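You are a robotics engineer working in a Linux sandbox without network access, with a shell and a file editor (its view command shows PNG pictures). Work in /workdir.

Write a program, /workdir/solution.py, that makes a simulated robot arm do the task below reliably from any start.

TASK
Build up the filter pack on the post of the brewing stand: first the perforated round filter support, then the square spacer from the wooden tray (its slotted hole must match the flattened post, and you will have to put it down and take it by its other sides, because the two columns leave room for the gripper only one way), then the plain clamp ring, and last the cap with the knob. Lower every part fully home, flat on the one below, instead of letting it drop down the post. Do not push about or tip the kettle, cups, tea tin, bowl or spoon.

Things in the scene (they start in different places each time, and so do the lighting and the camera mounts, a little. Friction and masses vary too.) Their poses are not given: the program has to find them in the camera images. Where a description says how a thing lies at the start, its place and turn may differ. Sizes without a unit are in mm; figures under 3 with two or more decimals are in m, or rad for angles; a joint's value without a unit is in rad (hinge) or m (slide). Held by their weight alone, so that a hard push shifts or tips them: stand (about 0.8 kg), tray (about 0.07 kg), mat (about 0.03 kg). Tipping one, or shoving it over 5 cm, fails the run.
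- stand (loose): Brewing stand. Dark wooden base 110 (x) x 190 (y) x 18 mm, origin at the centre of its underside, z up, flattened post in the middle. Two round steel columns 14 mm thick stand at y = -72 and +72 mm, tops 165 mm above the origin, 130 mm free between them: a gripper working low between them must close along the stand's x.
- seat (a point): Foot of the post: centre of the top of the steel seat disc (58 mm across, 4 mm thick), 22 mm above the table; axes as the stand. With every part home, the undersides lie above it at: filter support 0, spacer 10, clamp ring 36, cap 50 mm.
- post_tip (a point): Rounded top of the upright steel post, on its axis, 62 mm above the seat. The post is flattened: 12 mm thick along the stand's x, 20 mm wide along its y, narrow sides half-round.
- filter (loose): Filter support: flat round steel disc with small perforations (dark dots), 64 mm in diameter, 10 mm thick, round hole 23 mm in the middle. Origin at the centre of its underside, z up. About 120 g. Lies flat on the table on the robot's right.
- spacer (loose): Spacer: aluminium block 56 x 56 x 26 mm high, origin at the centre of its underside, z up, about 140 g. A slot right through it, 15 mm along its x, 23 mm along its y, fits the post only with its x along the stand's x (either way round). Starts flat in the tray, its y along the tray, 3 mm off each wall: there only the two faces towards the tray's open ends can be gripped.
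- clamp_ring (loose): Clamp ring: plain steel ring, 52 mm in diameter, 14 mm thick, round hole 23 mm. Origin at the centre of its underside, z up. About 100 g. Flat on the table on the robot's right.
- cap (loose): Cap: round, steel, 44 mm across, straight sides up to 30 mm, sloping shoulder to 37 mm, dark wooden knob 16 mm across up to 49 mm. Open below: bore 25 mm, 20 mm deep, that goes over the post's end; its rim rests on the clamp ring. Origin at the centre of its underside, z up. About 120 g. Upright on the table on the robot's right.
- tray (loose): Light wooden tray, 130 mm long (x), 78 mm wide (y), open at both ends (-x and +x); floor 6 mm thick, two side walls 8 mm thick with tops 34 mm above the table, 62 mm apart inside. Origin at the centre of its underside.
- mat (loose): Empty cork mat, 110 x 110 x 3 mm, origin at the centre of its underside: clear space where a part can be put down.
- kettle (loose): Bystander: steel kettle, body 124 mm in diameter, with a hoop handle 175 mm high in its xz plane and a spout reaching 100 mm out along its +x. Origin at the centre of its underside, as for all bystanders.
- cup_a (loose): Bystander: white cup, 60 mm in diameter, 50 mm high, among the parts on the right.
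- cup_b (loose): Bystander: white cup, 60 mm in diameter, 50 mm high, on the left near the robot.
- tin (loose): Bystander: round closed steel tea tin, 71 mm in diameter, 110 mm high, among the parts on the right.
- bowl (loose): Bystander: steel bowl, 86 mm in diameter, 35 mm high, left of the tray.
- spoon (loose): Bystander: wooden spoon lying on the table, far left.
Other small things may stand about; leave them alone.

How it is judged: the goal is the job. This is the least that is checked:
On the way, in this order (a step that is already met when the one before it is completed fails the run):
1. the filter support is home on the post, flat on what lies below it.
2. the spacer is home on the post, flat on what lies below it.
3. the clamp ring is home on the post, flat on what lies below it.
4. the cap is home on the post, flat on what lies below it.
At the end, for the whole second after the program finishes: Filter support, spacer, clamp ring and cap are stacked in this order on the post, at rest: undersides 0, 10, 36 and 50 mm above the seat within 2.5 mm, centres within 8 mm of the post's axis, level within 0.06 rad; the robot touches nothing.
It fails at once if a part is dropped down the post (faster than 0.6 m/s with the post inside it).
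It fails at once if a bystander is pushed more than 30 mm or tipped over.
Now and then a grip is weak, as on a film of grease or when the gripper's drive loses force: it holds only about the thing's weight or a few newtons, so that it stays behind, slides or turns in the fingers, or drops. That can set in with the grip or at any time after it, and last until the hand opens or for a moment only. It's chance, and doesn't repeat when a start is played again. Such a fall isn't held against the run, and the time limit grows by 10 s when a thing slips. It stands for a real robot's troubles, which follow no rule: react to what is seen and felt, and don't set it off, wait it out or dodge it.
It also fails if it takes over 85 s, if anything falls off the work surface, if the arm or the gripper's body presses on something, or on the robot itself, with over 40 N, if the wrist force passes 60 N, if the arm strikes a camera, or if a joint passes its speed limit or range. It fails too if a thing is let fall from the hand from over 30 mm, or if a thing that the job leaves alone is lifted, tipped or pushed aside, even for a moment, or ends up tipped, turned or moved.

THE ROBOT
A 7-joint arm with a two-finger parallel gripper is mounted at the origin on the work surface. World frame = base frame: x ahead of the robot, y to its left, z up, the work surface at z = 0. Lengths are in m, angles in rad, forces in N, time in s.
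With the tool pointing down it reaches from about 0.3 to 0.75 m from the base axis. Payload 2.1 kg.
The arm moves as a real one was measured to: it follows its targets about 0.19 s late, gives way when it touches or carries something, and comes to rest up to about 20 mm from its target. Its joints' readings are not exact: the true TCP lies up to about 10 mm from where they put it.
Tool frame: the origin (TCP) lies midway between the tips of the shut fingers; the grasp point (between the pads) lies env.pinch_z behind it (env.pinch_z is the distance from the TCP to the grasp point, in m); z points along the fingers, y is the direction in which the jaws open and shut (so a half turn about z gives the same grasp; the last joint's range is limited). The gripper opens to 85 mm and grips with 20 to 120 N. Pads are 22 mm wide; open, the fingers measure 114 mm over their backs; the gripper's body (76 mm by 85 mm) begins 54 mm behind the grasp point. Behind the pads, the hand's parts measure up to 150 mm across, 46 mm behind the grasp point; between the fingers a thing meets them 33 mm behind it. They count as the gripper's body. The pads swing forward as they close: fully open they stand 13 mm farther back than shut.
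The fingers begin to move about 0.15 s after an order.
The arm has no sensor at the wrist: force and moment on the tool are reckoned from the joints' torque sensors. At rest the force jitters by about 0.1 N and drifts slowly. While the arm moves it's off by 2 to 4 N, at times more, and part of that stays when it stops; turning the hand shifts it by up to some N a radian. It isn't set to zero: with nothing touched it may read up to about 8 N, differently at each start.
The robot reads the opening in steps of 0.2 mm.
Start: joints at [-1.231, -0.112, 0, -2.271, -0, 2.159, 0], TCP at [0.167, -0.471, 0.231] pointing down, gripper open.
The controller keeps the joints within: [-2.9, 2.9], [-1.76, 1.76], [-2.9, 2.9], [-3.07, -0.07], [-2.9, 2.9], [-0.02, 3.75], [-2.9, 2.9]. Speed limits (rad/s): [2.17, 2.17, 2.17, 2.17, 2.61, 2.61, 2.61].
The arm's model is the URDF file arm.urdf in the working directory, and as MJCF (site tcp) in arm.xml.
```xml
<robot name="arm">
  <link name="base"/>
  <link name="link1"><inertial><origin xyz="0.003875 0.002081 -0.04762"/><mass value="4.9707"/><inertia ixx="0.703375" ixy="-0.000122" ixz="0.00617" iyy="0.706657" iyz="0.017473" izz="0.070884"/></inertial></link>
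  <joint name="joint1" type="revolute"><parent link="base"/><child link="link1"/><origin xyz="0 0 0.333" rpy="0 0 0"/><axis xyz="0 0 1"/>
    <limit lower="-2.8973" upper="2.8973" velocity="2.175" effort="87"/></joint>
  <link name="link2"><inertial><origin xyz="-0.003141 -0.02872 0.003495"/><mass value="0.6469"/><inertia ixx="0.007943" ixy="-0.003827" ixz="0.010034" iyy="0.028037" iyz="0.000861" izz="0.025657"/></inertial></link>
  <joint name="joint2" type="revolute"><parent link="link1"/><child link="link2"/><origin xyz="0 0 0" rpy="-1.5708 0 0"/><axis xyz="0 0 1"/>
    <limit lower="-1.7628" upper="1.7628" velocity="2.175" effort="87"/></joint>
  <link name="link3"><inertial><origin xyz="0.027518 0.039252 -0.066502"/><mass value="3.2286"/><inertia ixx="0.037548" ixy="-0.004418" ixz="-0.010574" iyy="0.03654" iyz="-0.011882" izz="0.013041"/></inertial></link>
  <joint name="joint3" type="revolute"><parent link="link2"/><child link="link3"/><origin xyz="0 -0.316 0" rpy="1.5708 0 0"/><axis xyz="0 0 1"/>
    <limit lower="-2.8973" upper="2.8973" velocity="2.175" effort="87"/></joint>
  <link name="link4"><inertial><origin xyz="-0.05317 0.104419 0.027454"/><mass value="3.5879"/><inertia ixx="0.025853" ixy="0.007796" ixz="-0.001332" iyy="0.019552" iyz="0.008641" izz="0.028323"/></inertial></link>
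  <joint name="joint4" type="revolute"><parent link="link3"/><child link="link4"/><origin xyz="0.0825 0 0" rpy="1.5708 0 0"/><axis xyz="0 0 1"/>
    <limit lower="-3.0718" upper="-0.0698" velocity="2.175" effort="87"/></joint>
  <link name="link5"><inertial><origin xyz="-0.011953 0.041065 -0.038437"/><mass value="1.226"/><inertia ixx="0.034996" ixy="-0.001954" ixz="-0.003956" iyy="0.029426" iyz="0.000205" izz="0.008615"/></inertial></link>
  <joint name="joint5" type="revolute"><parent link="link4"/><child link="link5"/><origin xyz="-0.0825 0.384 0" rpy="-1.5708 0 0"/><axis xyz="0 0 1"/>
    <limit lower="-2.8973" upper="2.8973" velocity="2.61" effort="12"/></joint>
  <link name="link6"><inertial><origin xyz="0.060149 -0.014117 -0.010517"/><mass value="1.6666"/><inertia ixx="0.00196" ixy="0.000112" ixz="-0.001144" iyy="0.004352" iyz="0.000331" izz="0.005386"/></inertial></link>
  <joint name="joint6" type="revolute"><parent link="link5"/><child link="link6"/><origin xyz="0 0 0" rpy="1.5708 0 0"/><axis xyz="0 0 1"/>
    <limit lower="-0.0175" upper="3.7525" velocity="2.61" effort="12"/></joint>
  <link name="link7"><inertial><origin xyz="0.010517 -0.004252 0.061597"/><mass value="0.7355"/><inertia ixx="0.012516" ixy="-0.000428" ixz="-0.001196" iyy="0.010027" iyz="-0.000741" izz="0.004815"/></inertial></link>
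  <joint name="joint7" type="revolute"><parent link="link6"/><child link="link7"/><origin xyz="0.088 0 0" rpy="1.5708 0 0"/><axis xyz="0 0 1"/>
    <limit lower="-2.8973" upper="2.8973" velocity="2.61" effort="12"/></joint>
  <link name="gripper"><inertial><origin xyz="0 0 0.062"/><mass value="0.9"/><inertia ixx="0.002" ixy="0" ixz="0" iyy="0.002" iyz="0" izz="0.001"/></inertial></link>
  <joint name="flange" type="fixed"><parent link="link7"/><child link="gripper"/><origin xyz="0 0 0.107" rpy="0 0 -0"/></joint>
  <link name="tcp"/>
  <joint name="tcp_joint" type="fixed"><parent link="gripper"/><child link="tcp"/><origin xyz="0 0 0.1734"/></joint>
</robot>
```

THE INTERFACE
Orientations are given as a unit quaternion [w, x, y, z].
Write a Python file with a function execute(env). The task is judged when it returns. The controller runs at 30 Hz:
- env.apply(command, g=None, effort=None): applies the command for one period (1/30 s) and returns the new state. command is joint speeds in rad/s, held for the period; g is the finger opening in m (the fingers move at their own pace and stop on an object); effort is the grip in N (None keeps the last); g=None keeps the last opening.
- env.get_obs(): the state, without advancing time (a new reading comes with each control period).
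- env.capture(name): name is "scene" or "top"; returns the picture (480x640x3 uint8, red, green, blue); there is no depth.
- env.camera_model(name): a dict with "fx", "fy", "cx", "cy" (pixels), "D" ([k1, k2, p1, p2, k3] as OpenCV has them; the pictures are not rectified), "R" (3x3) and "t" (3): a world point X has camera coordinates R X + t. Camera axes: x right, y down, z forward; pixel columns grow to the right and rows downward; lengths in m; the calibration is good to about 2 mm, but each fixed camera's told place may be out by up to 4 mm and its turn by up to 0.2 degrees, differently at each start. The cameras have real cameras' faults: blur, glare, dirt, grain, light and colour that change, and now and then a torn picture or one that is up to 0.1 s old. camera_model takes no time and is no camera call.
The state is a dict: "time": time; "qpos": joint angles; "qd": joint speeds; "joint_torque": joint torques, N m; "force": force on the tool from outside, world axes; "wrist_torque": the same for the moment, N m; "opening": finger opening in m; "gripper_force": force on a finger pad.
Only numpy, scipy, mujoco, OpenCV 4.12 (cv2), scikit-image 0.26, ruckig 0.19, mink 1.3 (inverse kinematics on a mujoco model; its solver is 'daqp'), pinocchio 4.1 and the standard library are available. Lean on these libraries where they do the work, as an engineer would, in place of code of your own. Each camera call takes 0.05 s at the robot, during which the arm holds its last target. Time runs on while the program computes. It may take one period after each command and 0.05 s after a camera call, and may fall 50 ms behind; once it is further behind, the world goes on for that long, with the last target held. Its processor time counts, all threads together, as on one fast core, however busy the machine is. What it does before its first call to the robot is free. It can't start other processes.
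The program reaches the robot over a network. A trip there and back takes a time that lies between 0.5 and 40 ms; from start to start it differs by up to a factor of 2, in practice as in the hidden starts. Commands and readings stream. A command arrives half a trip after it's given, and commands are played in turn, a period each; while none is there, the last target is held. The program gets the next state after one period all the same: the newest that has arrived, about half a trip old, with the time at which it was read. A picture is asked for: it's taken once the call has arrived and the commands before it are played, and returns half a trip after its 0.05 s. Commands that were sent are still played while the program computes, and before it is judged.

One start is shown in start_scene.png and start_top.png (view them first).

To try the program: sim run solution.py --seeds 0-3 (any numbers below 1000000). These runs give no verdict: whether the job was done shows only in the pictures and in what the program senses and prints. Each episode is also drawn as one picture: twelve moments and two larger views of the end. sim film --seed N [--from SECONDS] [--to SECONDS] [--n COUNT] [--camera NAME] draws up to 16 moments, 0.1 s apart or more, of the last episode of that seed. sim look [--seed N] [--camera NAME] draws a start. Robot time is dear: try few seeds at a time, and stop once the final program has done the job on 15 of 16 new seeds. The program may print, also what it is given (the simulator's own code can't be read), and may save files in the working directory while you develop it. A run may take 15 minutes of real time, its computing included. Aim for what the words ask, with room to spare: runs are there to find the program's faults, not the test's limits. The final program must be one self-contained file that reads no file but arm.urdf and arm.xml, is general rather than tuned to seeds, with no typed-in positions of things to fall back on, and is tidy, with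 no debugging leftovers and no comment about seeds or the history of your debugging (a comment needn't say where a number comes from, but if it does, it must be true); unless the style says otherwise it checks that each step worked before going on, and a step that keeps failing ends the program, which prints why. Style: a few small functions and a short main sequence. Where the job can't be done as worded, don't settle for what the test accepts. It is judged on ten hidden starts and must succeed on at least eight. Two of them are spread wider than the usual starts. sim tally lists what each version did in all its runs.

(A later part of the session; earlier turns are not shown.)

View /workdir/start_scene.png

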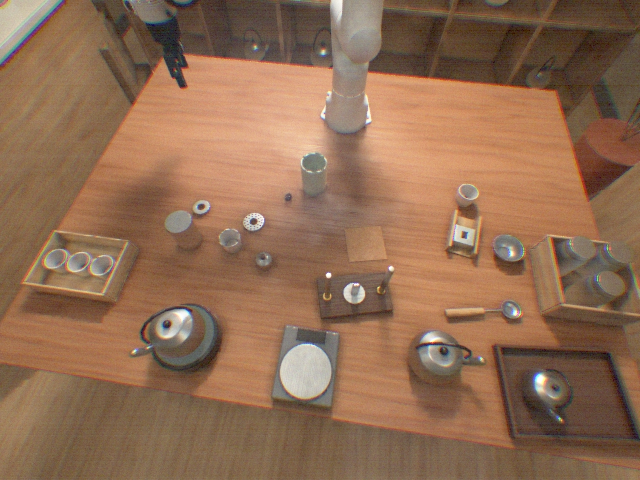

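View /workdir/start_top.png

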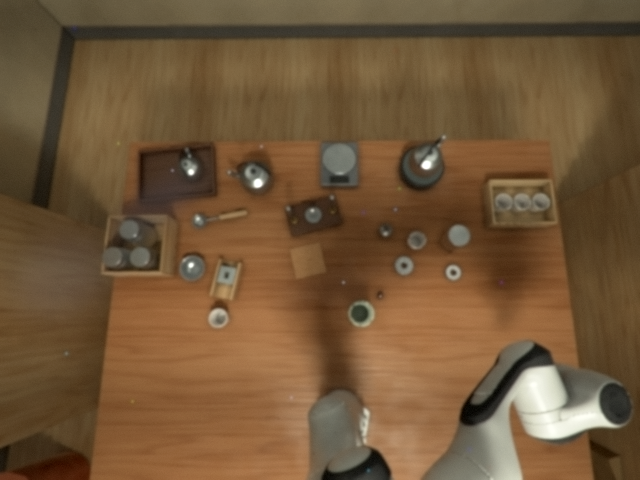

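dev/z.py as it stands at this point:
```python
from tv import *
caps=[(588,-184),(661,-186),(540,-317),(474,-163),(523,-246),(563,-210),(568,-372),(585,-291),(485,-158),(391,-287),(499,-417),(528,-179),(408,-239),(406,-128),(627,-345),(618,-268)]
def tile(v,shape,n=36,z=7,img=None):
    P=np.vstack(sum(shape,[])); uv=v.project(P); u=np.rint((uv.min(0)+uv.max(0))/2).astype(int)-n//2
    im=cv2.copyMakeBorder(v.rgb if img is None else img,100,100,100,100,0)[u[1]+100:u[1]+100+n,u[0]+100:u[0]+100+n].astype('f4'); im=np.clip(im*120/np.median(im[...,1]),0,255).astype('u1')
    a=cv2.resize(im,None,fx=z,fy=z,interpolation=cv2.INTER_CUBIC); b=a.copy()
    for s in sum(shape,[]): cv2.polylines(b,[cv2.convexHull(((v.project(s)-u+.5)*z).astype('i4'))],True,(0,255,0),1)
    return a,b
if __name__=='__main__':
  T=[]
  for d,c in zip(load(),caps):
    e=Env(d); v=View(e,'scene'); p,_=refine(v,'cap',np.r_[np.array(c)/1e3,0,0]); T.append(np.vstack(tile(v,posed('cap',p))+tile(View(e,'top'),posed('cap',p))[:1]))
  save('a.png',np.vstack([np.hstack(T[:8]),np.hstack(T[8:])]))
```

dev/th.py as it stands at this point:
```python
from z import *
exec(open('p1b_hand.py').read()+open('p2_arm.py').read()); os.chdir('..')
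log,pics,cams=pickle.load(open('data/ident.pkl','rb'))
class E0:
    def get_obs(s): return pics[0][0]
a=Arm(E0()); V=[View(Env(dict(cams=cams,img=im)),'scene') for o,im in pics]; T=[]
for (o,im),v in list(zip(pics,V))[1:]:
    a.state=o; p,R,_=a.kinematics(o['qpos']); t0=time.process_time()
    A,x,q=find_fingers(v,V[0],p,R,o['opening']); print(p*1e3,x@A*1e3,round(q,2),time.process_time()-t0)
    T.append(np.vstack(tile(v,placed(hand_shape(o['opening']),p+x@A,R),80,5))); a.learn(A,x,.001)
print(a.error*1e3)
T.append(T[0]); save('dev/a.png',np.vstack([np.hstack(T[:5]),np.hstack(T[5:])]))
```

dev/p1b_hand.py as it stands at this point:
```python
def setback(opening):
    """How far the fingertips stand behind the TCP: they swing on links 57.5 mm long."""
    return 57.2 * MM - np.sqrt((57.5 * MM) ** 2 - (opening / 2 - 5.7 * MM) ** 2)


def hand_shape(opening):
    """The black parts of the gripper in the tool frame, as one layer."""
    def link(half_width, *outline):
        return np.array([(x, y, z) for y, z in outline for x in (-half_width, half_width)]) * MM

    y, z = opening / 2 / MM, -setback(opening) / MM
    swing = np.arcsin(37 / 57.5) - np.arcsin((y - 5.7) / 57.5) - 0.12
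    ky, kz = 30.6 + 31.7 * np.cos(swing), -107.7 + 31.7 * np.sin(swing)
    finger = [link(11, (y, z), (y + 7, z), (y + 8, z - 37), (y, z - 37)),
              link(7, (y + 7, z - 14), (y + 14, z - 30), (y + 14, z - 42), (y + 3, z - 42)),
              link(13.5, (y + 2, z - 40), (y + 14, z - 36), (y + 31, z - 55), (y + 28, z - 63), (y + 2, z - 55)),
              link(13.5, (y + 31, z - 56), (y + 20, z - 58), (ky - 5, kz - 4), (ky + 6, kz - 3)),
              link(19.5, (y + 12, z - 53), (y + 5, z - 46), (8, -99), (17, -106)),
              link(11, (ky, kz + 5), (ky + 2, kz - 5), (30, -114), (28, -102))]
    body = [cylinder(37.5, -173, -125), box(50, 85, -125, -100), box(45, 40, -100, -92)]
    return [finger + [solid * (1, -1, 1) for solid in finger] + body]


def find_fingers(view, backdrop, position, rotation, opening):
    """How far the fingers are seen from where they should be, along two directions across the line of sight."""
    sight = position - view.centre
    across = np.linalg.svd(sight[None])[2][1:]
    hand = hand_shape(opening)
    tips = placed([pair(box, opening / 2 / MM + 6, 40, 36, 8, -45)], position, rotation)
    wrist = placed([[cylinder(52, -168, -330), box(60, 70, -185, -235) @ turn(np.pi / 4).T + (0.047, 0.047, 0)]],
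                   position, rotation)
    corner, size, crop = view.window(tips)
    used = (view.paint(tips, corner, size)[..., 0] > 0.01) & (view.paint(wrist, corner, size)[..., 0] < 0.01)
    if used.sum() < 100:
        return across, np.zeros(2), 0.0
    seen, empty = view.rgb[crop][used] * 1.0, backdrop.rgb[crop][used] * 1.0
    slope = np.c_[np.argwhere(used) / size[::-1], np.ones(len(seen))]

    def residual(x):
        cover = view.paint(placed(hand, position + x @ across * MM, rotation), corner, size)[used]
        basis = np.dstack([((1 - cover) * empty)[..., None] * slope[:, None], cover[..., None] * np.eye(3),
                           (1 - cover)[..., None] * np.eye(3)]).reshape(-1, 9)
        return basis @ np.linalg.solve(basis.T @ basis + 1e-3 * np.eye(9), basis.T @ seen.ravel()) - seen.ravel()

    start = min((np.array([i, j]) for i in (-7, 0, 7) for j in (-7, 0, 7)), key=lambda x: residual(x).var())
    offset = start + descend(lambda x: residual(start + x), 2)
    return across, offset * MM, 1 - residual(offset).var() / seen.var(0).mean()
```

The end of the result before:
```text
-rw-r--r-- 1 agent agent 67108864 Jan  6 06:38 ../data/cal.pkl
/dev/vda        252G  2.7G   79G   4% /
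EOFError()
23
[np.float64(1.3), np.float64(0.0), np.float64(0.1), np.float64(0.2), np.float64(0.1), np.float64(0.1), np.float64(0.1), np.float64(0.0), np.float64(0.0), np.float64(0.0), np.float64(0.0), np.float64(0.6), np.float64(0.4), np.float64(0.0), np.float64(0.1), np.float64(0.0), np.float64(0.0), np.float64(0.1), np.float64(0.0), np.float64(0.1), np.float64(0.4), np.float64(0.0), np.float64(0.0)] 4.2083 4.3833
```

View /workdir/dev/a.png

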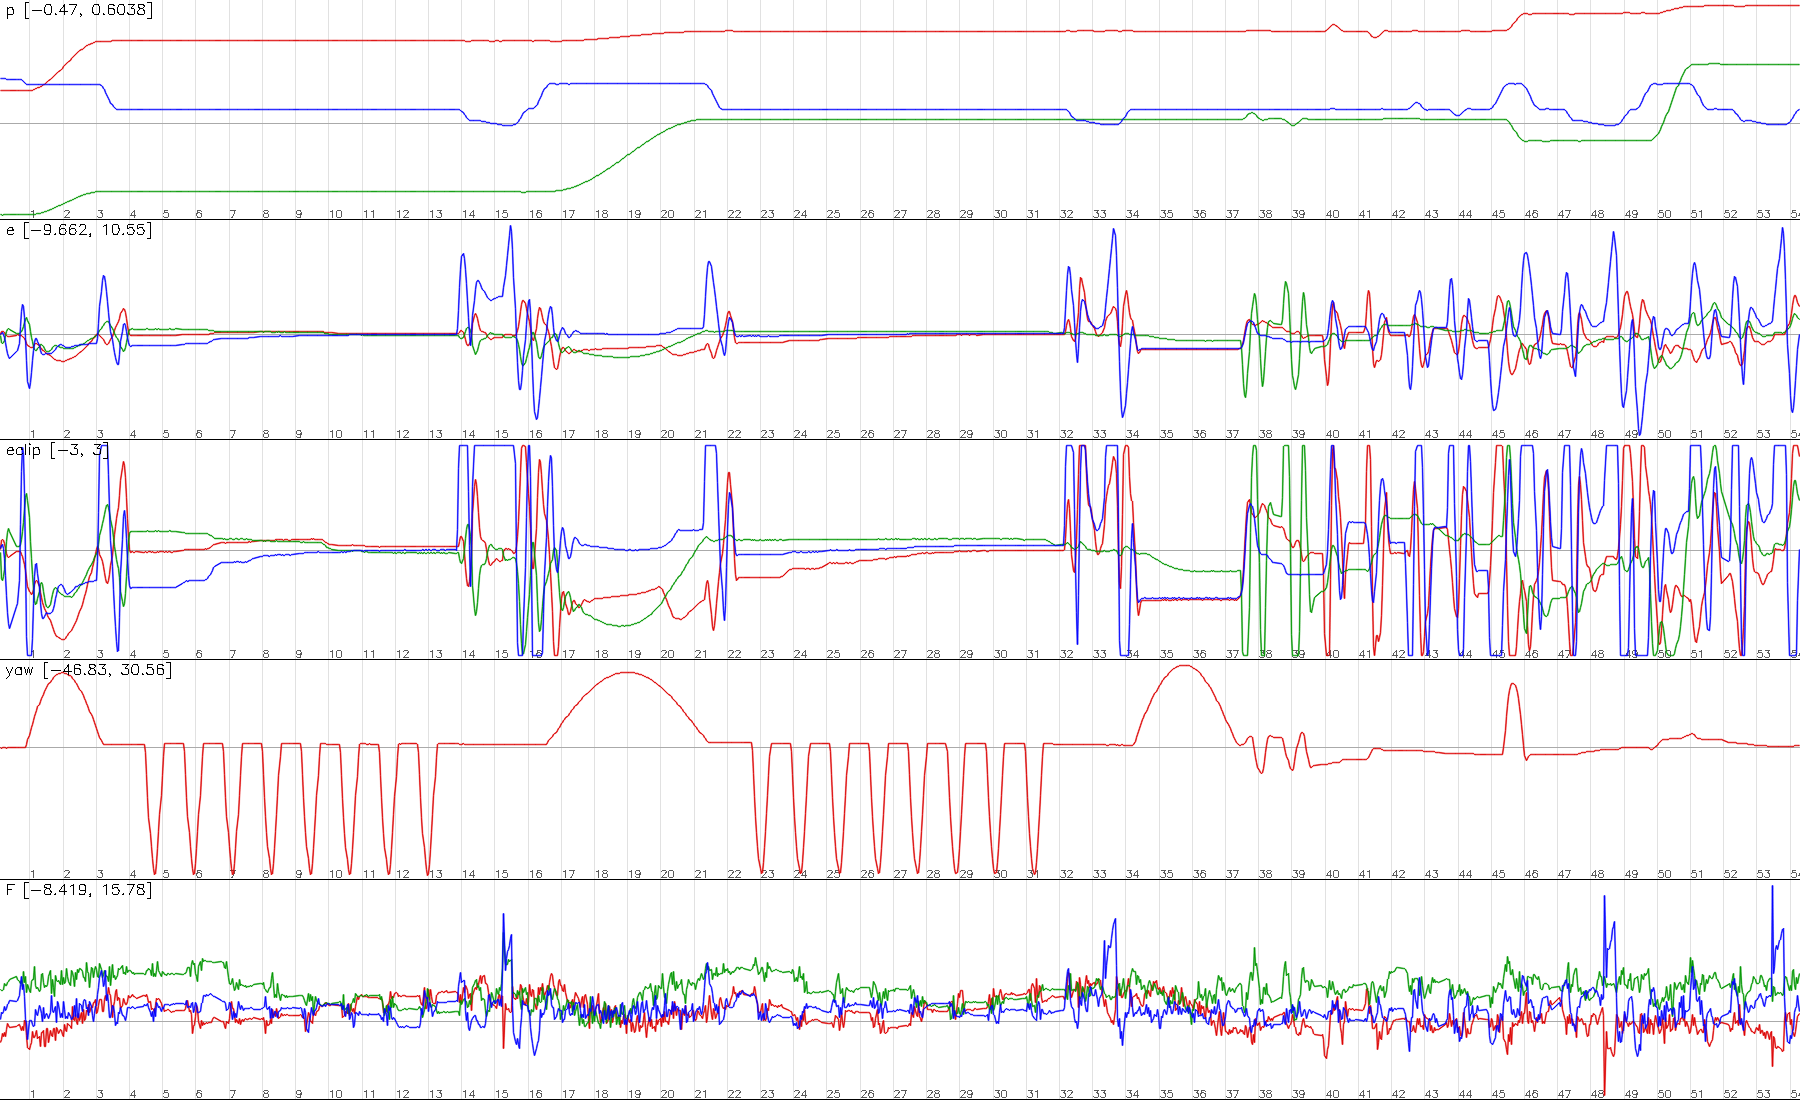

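```bash
cd /workdir/dev; cat > fh.py <<'E'
from z import *
from scipy.optimize import least_squares
exec(open('p1b_hand.py').read().replace("    start = min(","    if RET: return residual\n    start = min(")+open('p2_arm.py').read()); os.chdir('..')
P=np.array([11,0,0,7,8, 7,14,14,30, 13.5,14,36,31,55,28,63,2,55, 13.5,20,58,5,6,3, 19.5,12,12,53,5,46,8,99,17,106, 11,5,5, 37.5,125,44,75,100, 0.12*30],float); P0=P.copy()
def hand_shape(opening):
    def link(h,*o): return np.array([(x,y,z) for y,z in o for x in (h if isinstance(h,tuple) else (-h,h))])*MM
    p=P; y,z=opening/2/MM,-setback(opening)/MM
    sw=np.arcsin(37/57.5)-np.arcsin((y-5.7)/57.5)-p[42]/30
    ky,kz=30.6+31.7*np.cos(sw),-107.7+31.7*np.sin(sw)
    st=[(y+p[26],z-p[27]),(y+p[28],z-p[29]),(p[30],-p[31]),(p[32],-p[33])]
    f=[link(p[0],(y+p[1],z),(y+p[3],z-p[2]),(y+p[4],z-37),(y+p[1],z-37)),
       link(p[5],(y+7,z-p[6]),(y+p[7],z-p[8]),(y+14,z-42),(y+3,z-42)),
       link(p[9],(y+2,z-40),(y+p[10],z-p[11]),(y+p[12],z-p[13]),(y+p[14],z-p[15]),(y+p[16],z-p[17])),
       link(p[18],(y+p[12],z-p[13]),(y+p[19],z-p[20]),(ky-p[21],kz-4),(ky+p[22],kz-p[23])),
       link((p[24],p[25]),*st),link((-p[24],-p[25]),*st),
       link(p[34],(ky,kz+p[35]),(ky+2,kz-p[36]),(30,-114),(28,-102))]
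    return [f+[s*(1,-1,1) for s in f]+[np.vstack([cylinder(p[37],-173,-p[38]),box(p[39],p[40],-p[41])])]]
S=[]
for f in('cal2','ident'):
    log,pics,cams=pickle.load(open('data/%s.pkl'%f,'rb'))
    class E0:
        def get_obs(s): return pics[0][0]
    a=Arm(E0()); V=[View(Env(dict(cams=cams,img=im)),'scene') for o,im in pics]
    S+=[(v,V[0],*a.kinematics(o['qpos'])[:2],o['opening']) for (o,im),v in list(zip(pics,V))[1:]]
for it in range(9):
    RET=0; F=[find_fingers(*s) for s in S]; print(np.mean([f[2] for f in F]))
    if it==8: break
    RET=1
    def R(): return np.concatenate([find_fingers(*s)(f[1]*1e3) for s,f in zip(S,F)])
    r=R(); Jc=[]
    for k in range(len(P)):
        P[k]+=1; r1=R(); P[k]-=2; r2=R(); P[k]+=1; Jc.append((r1-r2)/2)
    Jc=np.array(Jc).T; w=25
    P+=1.3*np.linalg.lstsq(np.vstack([Jc,w*np.eye(len(P))]),-np.r_[r,w*(P-P0)],rcond=None)[0]
print(list(enumerate(P.round(1).tolist())))
for s,f in zip(S,F): print(s[2]*1e3,round(np.arctan2(s[3][1,0],s[3][0,0]),1),round(s[4],3),f[1]@f[0]*1e3,round(f[2],2))
T=[tile(s[0],placed(hand_shape(s[4]),s[2]+f[1]@f[0],s[3]),76,5)[1] for s,f in zip(S,F)]; T=T[0:22:2]+T[22:]
save('dev/a.png',np.vstack([np.hstack(T[i:i+5]) for i in(0,5,10,15)]))
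E
time python fh.py
```

View /workdir/dev/a.png

```text
0.859201390377144
0.8910454429775547
0.9004502523825834
0.9047288582446211
0.9105742241972626
0.9117784924373922
0.9138017704369287
0.9158829760214651
0.9156536534936905
[(0, 10.9), (1, 1.3), (2, -4.0), (3, 2.4), (4, 3.2), (5, 7.1), (6, -3.1), (7, 13.8), (8, 19.7), (9, 9.0), (10, 14.6), (11, 41.3), (12, 28.7), (13, 43.1), (14, 33.0), (15, 51.5), (16, 1.7), (17, 49.4), (18, 9.9), (19, 20.9), (20, 54.2), (21, 20.5), (22, 11.8), (23, 1.8), (24, 15.3), (25, 9.6), (26, 11.3), (27, 55.1), (28, 7.2), (29, 43.2), (30, 2.2), (31, 92.1), (32, 29.2), (33, 109.4), (34, 11.4), (35, 4.6), (36, 5.0), (37, 26.6), (38, 127.4), (39, 36.2), (40, 66.4), (41, 83.2), (42, 0.9)]
[ 419.9 -349.5   68.9] -2.9 0.08 [-2.8  5.7 -0.9] 0.92
[ 420.  -349.5   69. ] -2.3 0.06 [-1.9  5.6 -1.6] 0.89
[ 420.2 -349.7   69.6] -1.8 0.08 [-2.3  4.5 -0.6] 0.91
[ 420.3 -349.7   69.8] -1.2 0.06 [-1.5  3.2 -0.6] 0.87
[ 420.3 -349.8   69.9] -0.7 0.08 [-3.1  4.5 -0.1] 0.93
[ 420.1 -350.    69.9] -0.1 0.06 [-3.5  5.4 -0.2] 0.91
[ 420.1 -350.1   70. ] 0.4 0.08 [-2.2  5.3 -1.2] 0.93
[ 420.1 -350.1   70. ] 1.0 0.06 [-1.8  5.3 -1.5] 0.87
[ 420.1 -350.1   70. ] 1.5 0.08 [-2.4  3.4 -0. ] 0.92
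[469.2  20.3  69.9] -2.4 0.08 [-4.2  4.1  2.7] 0.93
[469.4  20.3  69.9] -1.8 0.06 [-3.9  3.   2.5] 0.87
[469.6  20.3  70. ] -1.3 0.08 [-4.   4.6  2.5] 0.92
[469.7  20.3  70. ] -0.7 0.06 [-4.3  5.7  2.6] 0.94
[469.8  20.3  70.1] -0.2 0.08 [-3.7  5.4  2.3] 0.95
[469.9  20.3  70.1] 0.4 0.06 [-3.5  5.   2.1] 0.92
[470.   20.3  70.1] 0.9 0.08 [-4.5  2.   2.9] 0.95
[470.   20.3  70.1] 1.5 0.06 [-4.1  1.7  2.7] 0.93
[470.   20.1  70.1] 2.0 0.08 [-4.   4.9  2.5] 0.93
[470.7  21.   69.6] -1.0 0.08 [-3.8  5.   2.3] 0.95
[469.9  18.8  69.3] -1.0 0.08 [-3.8  5.   2.4] 0.95
[470.2  19.4  70.8] -1.0 0.08 [-3.9  5.   2.4] 0.95
[469.9  20.9  70.2] -1.0 0.08 [-3.9  5.1  2.4] 0.95
[ 445.9 -297.   218. ] -0.6 0.085 [-6.1  3.6  3. ] 0.91
[ 401.8 -296.8   70. ] -0.6 0.085 [-6.1  2.8  3.1] 0.92
[ 400.8 -298.1   70. ] -1.9 0.085 [-5.2  2.4  2.6] 0.87
[455.4 -90.3  81.3] -1.6 0.085 [-6.4  0.7  4.1] 0.83
[498.4  98.8  79.1] -1.6 0.0 [-8.1  2.8  5.1] 0.89
[498.7 102.3  81.3] -0.0 0.085 [-6.6  4.5  4.3] 0.96
[598.3 297.9  99.4] -1.6 0.085 [-8.   5.3  5.6] 0.96
[649.5 -43.9 227.7] -1.9 0.06 [-6.8  4.9  2.6] 0.85
[650.5 -44.2 110. ] -1.9 0.06 [-6.5  4.3  2.2] 0.9

real	0m29.940s
user	0m29.312s
sys	0m0.579s
```

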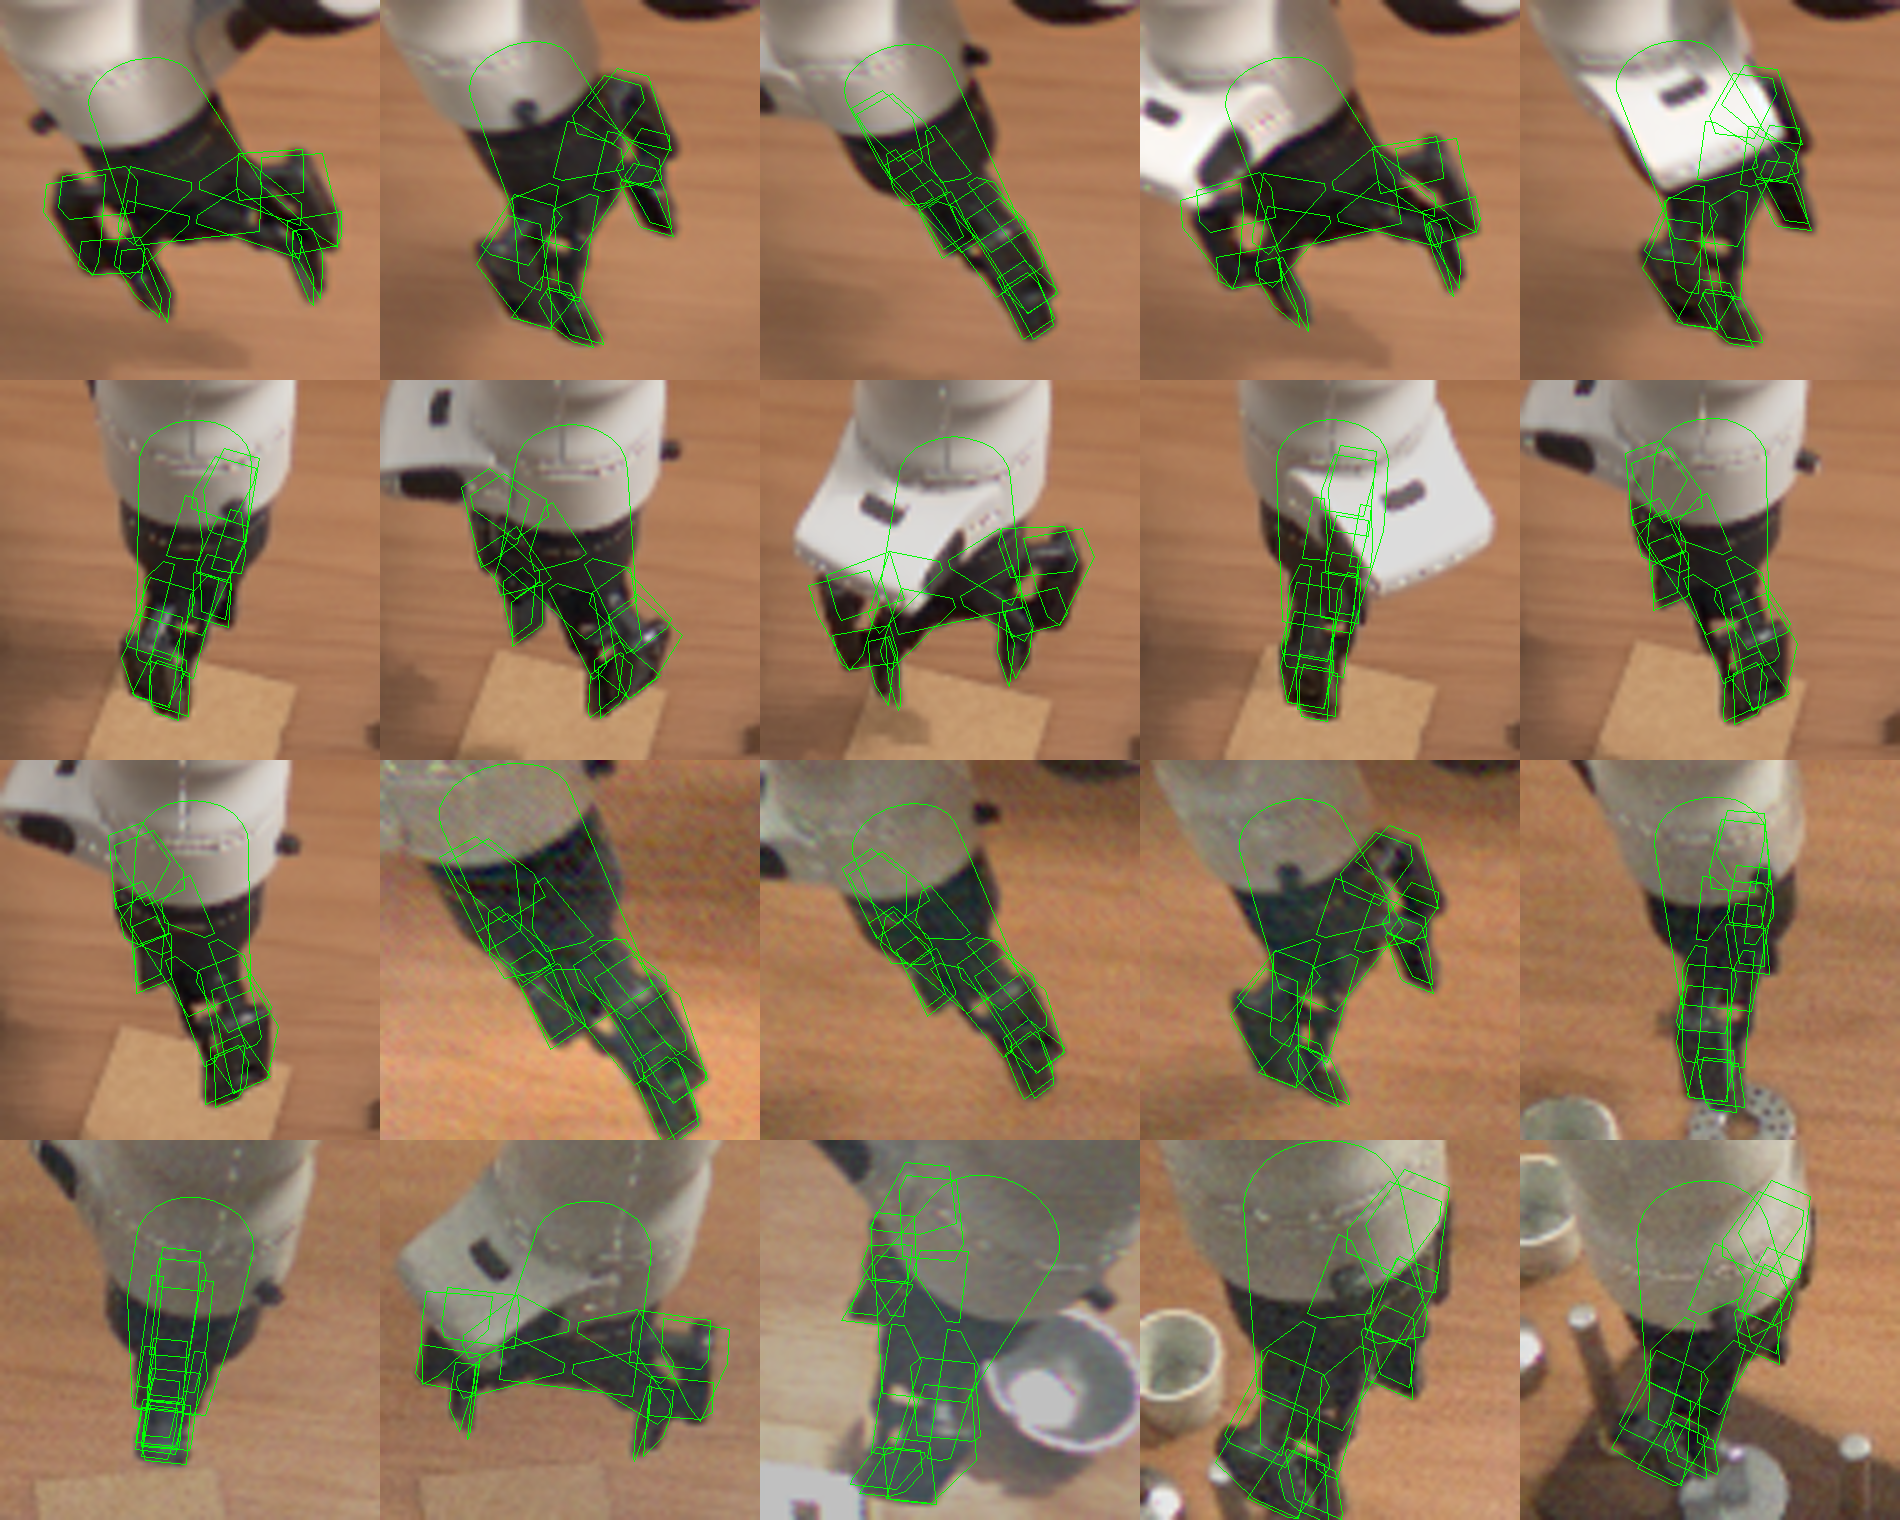

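```bash
cd /workdir/dev; python - <<'E'
s=open('p1b_hand.py').read()
s=s.replace("placed(hand, position + x @ across * MM, rotation)","placed(hand, position + x[:2] @ across * MM, turn(0.02 * x[2]) @ rotation)")
s=s.replace("np.array([i, j])","np.array([i, j, 0])").replace("residual(start + x), 2)","residual(start + x), 3)")
s=s.replace("opening / 2 / MM + 6, 40, 36, 8, -45","opening / 2 / MM + 12, 50, 56, 12, -70")
open('p1b_hand.py','w').write(s)
s=open('fh.py').read()
s=s.replace("f[1]@f[0]*1e3,","f[1][:2]@f[0]*1e3,round(f[1][2]*20,3),").replace("f[1]@f[0],s[3])","f[1][:2]@f[0],turn(f[1][2]*20)@s[3])").replace("w=25","w=45")
open('fh.py','w').write(s)
E
python fh.py
```

View /workdir/dev/a.png

```text
0.8486119619147142
0.8900266322754193
0.9082334165856174
0.9130765524193853
0.9197817972476164
0.9218478886565037
0.917921484111557
0.9219081456557344
0.9223272216364882
[(0, 9.0), (1, 0.6), (2, 4.7), (3, 11.0), (4, 8.3), (5, 8.4), (6, 12.6), (7, 13.1), (8, 27.8), (9, 10.8), (10, 11.4), (11, 41.6), (12, 30.4), (13, 46.2), (14, 30.4), (15, 54.9), (16, 3.3), (17, 47.1), (18, 12.3), (19, 21.4), (20, 55.6), (21, 6.5), (22, 6.0), (23, 1.3), (24, 14.8), (25, 4.1), (26, 5.9), (27, 52.9), (28, 1.0), (29, 49.0), (30, 3.6), (31, 93.5), (32, 18.7), (33, 105.5), (34, 3.8), (35, 6.3), (36, 2.7), (37, 31.8), (38, 126.1), (39, 34.1), (40, 63.2), (41, 84.5), (42, -3.4)]
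[ 419.9 -349.5   68.9] -2.9 0.08 [-2.2  5.2 -1.1] -0.034 0.92
[ 420.  -349.5   69. ] -2.3 0.06 [-1.6  5.1 -1.5] -0.026 0.91
[ 420.2 -349.7   69.6] -1.8 0.08 [-1.9  5.  -1.3] -0.029 0.93
[ 420.3 -349.7   69.8] -1.2 0.06 [-2.3  5.6 -1.2] -0.042 0.91
[ 420.3 -349.8   69.9] -0.7 0.08 [-1.9  5.  -1.3] -0.044 0.92
[ 420.1 -350.    69.9] -0.1 0.06 [-2.3  5.2 -1. ] -0.054 0.92
[ 420.1 -350.1   70. ] 0.4 0.08 [-1.9  5.  -1.2] -0.018 0.92
[ 420.1 -350.1   70. ] 1.0 0.06 [-1.5  4.9 -1.5] -0.052 0.91
[ 420.1 -350.1   70. ] 1.5 0.08 [-1.9  4.5 -1. ] -0.032 0.92
[469.2  20.3  69.9] -2.4 0.08 [-3.6  4.7  2.2] -0.013 0.94
[469.4  20.3  69.9] -1.8 0.06 [-3.6  5.   2.2] -0.042 0.9
[469.6  20.3  70. ] -1.3 0.08 [-4.3  7.5  2.5] -0.097 0.93
[469.7  20.3  70. ] -0.7 0.06 [-3.7  4.9  2.3] -0.063 0.93
[469.8  20.3  70.1] -0.2 0.08 [-3.5  4.6  2.1] -0.041 0.94
[469.9  20.3  70.1] 0.4 0.06 [-3.   4.8  1.8] -0.041 0.91
[470.   20.3  70.1] 0.9 0.08 [-3.8  4.1  2.4] -0.023 0.95
[470.   20.3  70.1] 1.5 0.06 [-4.1  6.5  2.5] -0.074 0.94
[470.   20.1  70.1] 2.0 0.08 [-3.7  4.9  2.3] -0.05 0.95
[470.7  21.   69.6] -1.0 0.08 [-3.6  4.9  2.2] -0.058 0.93
[469.9  18.8  69.3] -1.0 0.08 [-3.7  4.9  2.2] -0.058 0.93
[470.2  19.4  70.8] -1.0 0.08 [-3.8  5.   2.3] -0.059 0.93
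[469.9  20.9  70.2] -1.0 0.08 [-3.6  4.8  2.2] -0.057 0.93
[ 445.9 -297.   218. ] -0.6 0.085 [-4.6  3.7  1.7] -0.038 0.93
[ 401.8 -296.8   70. ] -0.6 0.085 [-4.9  3.   2.2] -0.049 0.92
[ 400.8 -298.1   70. ] -1.9 0.085 [-4.7  2.8  2.1] -0.036 0.92
[455.4 -90.3  81.3] -1.6 0.085 [-6.8  4.   3.8] -0.047 0.89
[498.4  98.8  79.1] -1.6 0.0 [-6.3  4.7  4.1] -0.084 0.88
[498.7 102.3  81.3] -0.0 0.085 [-7.2  4.1  4.6] -0.041 0.93
[598.3 297.9  99.4] -1.6 0.085 [-8.3  4.5  5.5] -0.033 0.92
[649.5 -43.9 227.7] -1.9 0.06 [-5.9  5.5  2.1] -0.045 0.9
[650.5 -44.2 110. ] -1.9 0.06 [-6.6  5.5  2. ] -0.054 0.92
```

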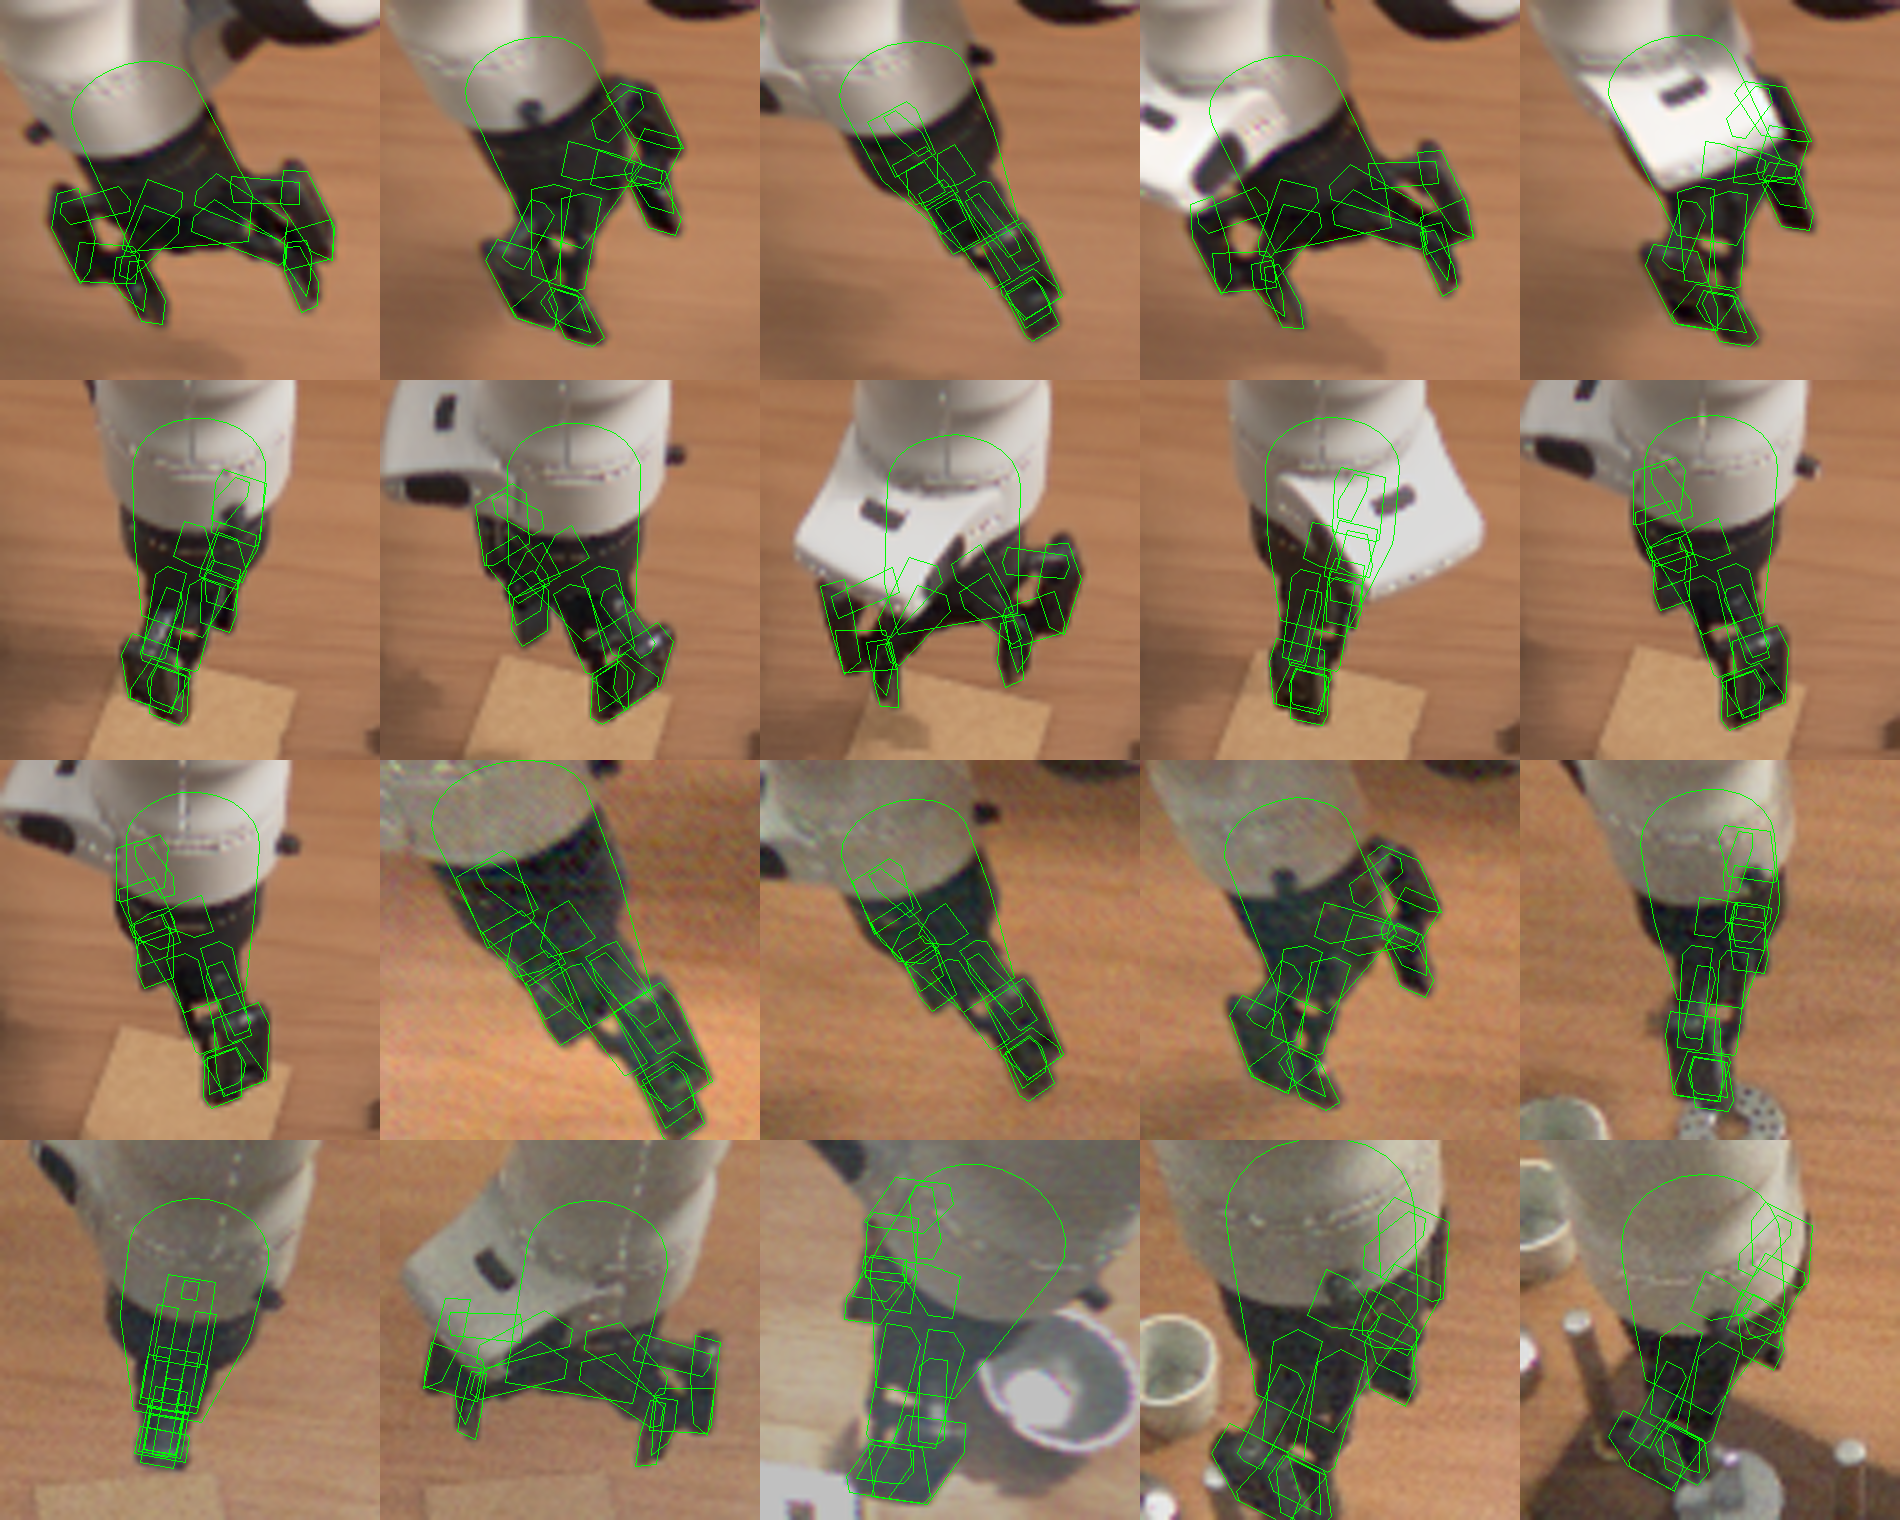

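```bash
cd /workdir/dev; python - <<'E'
s=open('fh.py').read()
s=s.replace("[np.vstack([cylinder(p[37],-173,-p[38]),box(p[39],p[40],-p[41])])]","[np.vstack([cylinder(p[37],-173,-p[38]),box(p[39],p[40],-p[41])]),box(p[43],p[44],-115,-p[45])]")
s=s.replace("37.5,125,44,75,100, 0.12*30]","37.5,135,30,70,110, -3,32,55,88]").replace("13.5,14,36,31,55,28,63,2,55","9,12,41,30,47,30,55,3,48").replace("19.5,12,12,53,5,46","18,12,9,53,2,46").replace("11,5,5,","5,5,4,")
s=s.replace("find_fingers(*s)(f[1]*1e3)","find_fingers(*s)(f[1]*1e3)").replace("range(9)","range(12)").replace("it==8","it==11")
open('fh.py','w').write(s)
E
python fh.py | tail -33
```

```text
0.9269756627354288
[(0, 9.0), (1, 0.6), (2, 5.8), (3, 11.5), (4, 8.4), (5, 8.3), (6, 13.4), (7, 14.1), (8, 30.0), (9, 11.2), (10, 10.9), (11, 44.1), (12, 30.0), (13, 45.2), (14, 30.9), (15, 51.3), (16, 2.1), (17, 45.4), (18, 12.4), (19, 21.1), (20, 54.6), (21, 6.7), (22, 6.2), (23, 1.8), (24, 14.5), (25, 4.5), (26, 6.5), (27, 53.8), (28, -2.7), (29, 50.1), (30, 6.2), (31, 93.5), (32, 19.3), (33, 105.1), (34, 3.3), (35, 5.8), (36, 2.7), (37, 37.5), (38, 133.2), (39, 28.0), (40, 68.2), (41, 104.5), (42, -3.8), (43, 33.3), (44, 58.4), (45, 82.2)]
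[ 419.9 -349.5   68.9] -2.9 0.08 [-2.3  5.  -0.9] -0.034 0.93
[ 420.  -349.5   69. ] -2.3 0.06 [-2.1  5.  -1.1] -0.027 0.92
[ 420.2 -349.7   69.6] -1.8 0.08 [-2.1  4.7 -0.9] -0.028 0.93
[ 420.3 -349.7   69.8] -1.2 0.06 [-2.3  5.1 -1. ] -0.041 0.92
[ 420.3 -349.8   69.9] -0.7 0.08 [-1.6  5.2 -1.6] -0.046 0.95
[ 420.1 -350.    69.9] -0.1 0.06 [-2.6  5.1 -0.8] -0.056 0.93
[ 420.1 -350.1   70. ] 0.4 0.08 [-2.1  4.9 -1.1] -0.02 0.93
[ 420.1 -350.1   70. ] 1.0 0.06 [-1.8  4.7 -1.1] -0.05 0.92
[ 420.1 -350.1   70. ] 1.5 0.08 [-1.9  4.4 -0.9] -0.031 0.92
[469.2  20.3  69.9] -2.4 0.08 [-4.   4.7  2.5] -0.009 0.94
[469.4  20.3  69.9] -1.8 0.06 [-3.5  4.9  2.1] -0.041 0.9
[469.6  20.3  70. ] -1.3 0.08 [-3.6  4.6  2.2] -0.047 0.93
[469.7  20.3  70. ] -0.7 0.06 [-3.8  5.   2.3] -0.065 0.93
[469.8  20.3  70.1] -0.2 0.08 [-3.7  4.6  2.3] -0.045 0.95
[469.9  20.3  70.1] 0.4 0.06 [-3.6  4.8  2.2] -0.036 0.91
[470.   20.3  70.1] 0.9 0.08 [-3.7  4.2  2.3] -0.021 0.95
[470.   20.3  70.1] 1.5 0.06 [-4.   5.9  2.4] -0.063 0.94
[470.   20.1  70.1] 2.0 0.08 [-3.6  4.7  2.2] -0.049 0.95
[470.7  21.   69.6] -1.0 0.08 [-3.6  4.8  2.2] -0.057 0.93
[469.9  18.8  69.3] -1.0 0.08 [-3.6  5.   2.2] -0.061 0.94
[470.2  19.4  70.8] -1.0 0.08 [-3.8  5.1  2.3] -0.06 0.94
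[469.9  20.9  70.2] -1.0 0.08 [-3.6  4.8  2.2] -0.056 0.93
[ 445.9 -297.   218. ] -0.6 0.085 [-4.4  3.9  1.4] -0.041 0.93
[ 401.8 -296.8   70. ] -0.6 0.085 [-4.7  3.2  2. ] -0.051 0.92
[ 400.8 -298.1   70. ] -1.9 0.085 [-5.   2.5  2.5] -0.035 0.92
[455.4 -90.3  81.3] -1.6 0.085 [-6.6  4.   3.6] -0.047 0.9
[498.4  98.8  79.1] -1.6 0.0 [-5.8  3.8  3.7] -0.066 0.93
[498.7 102.3  81.3] -0.0 0.085 [-7.4  3.9  4.7] -0.038 0.93
[598.3 297.9  99.4] -1.6 0.085 [-8.2  4.4  5.4] -0.032 0.92
[649.5 -43.9 227.7] -1.9 0.06 [-5.9  5.4  2.1] -0.042 0.89
[650.5 -44.2 110. ] -1.9 0.06 [-6.5  5.6  2. ] -0.052 0.92
```

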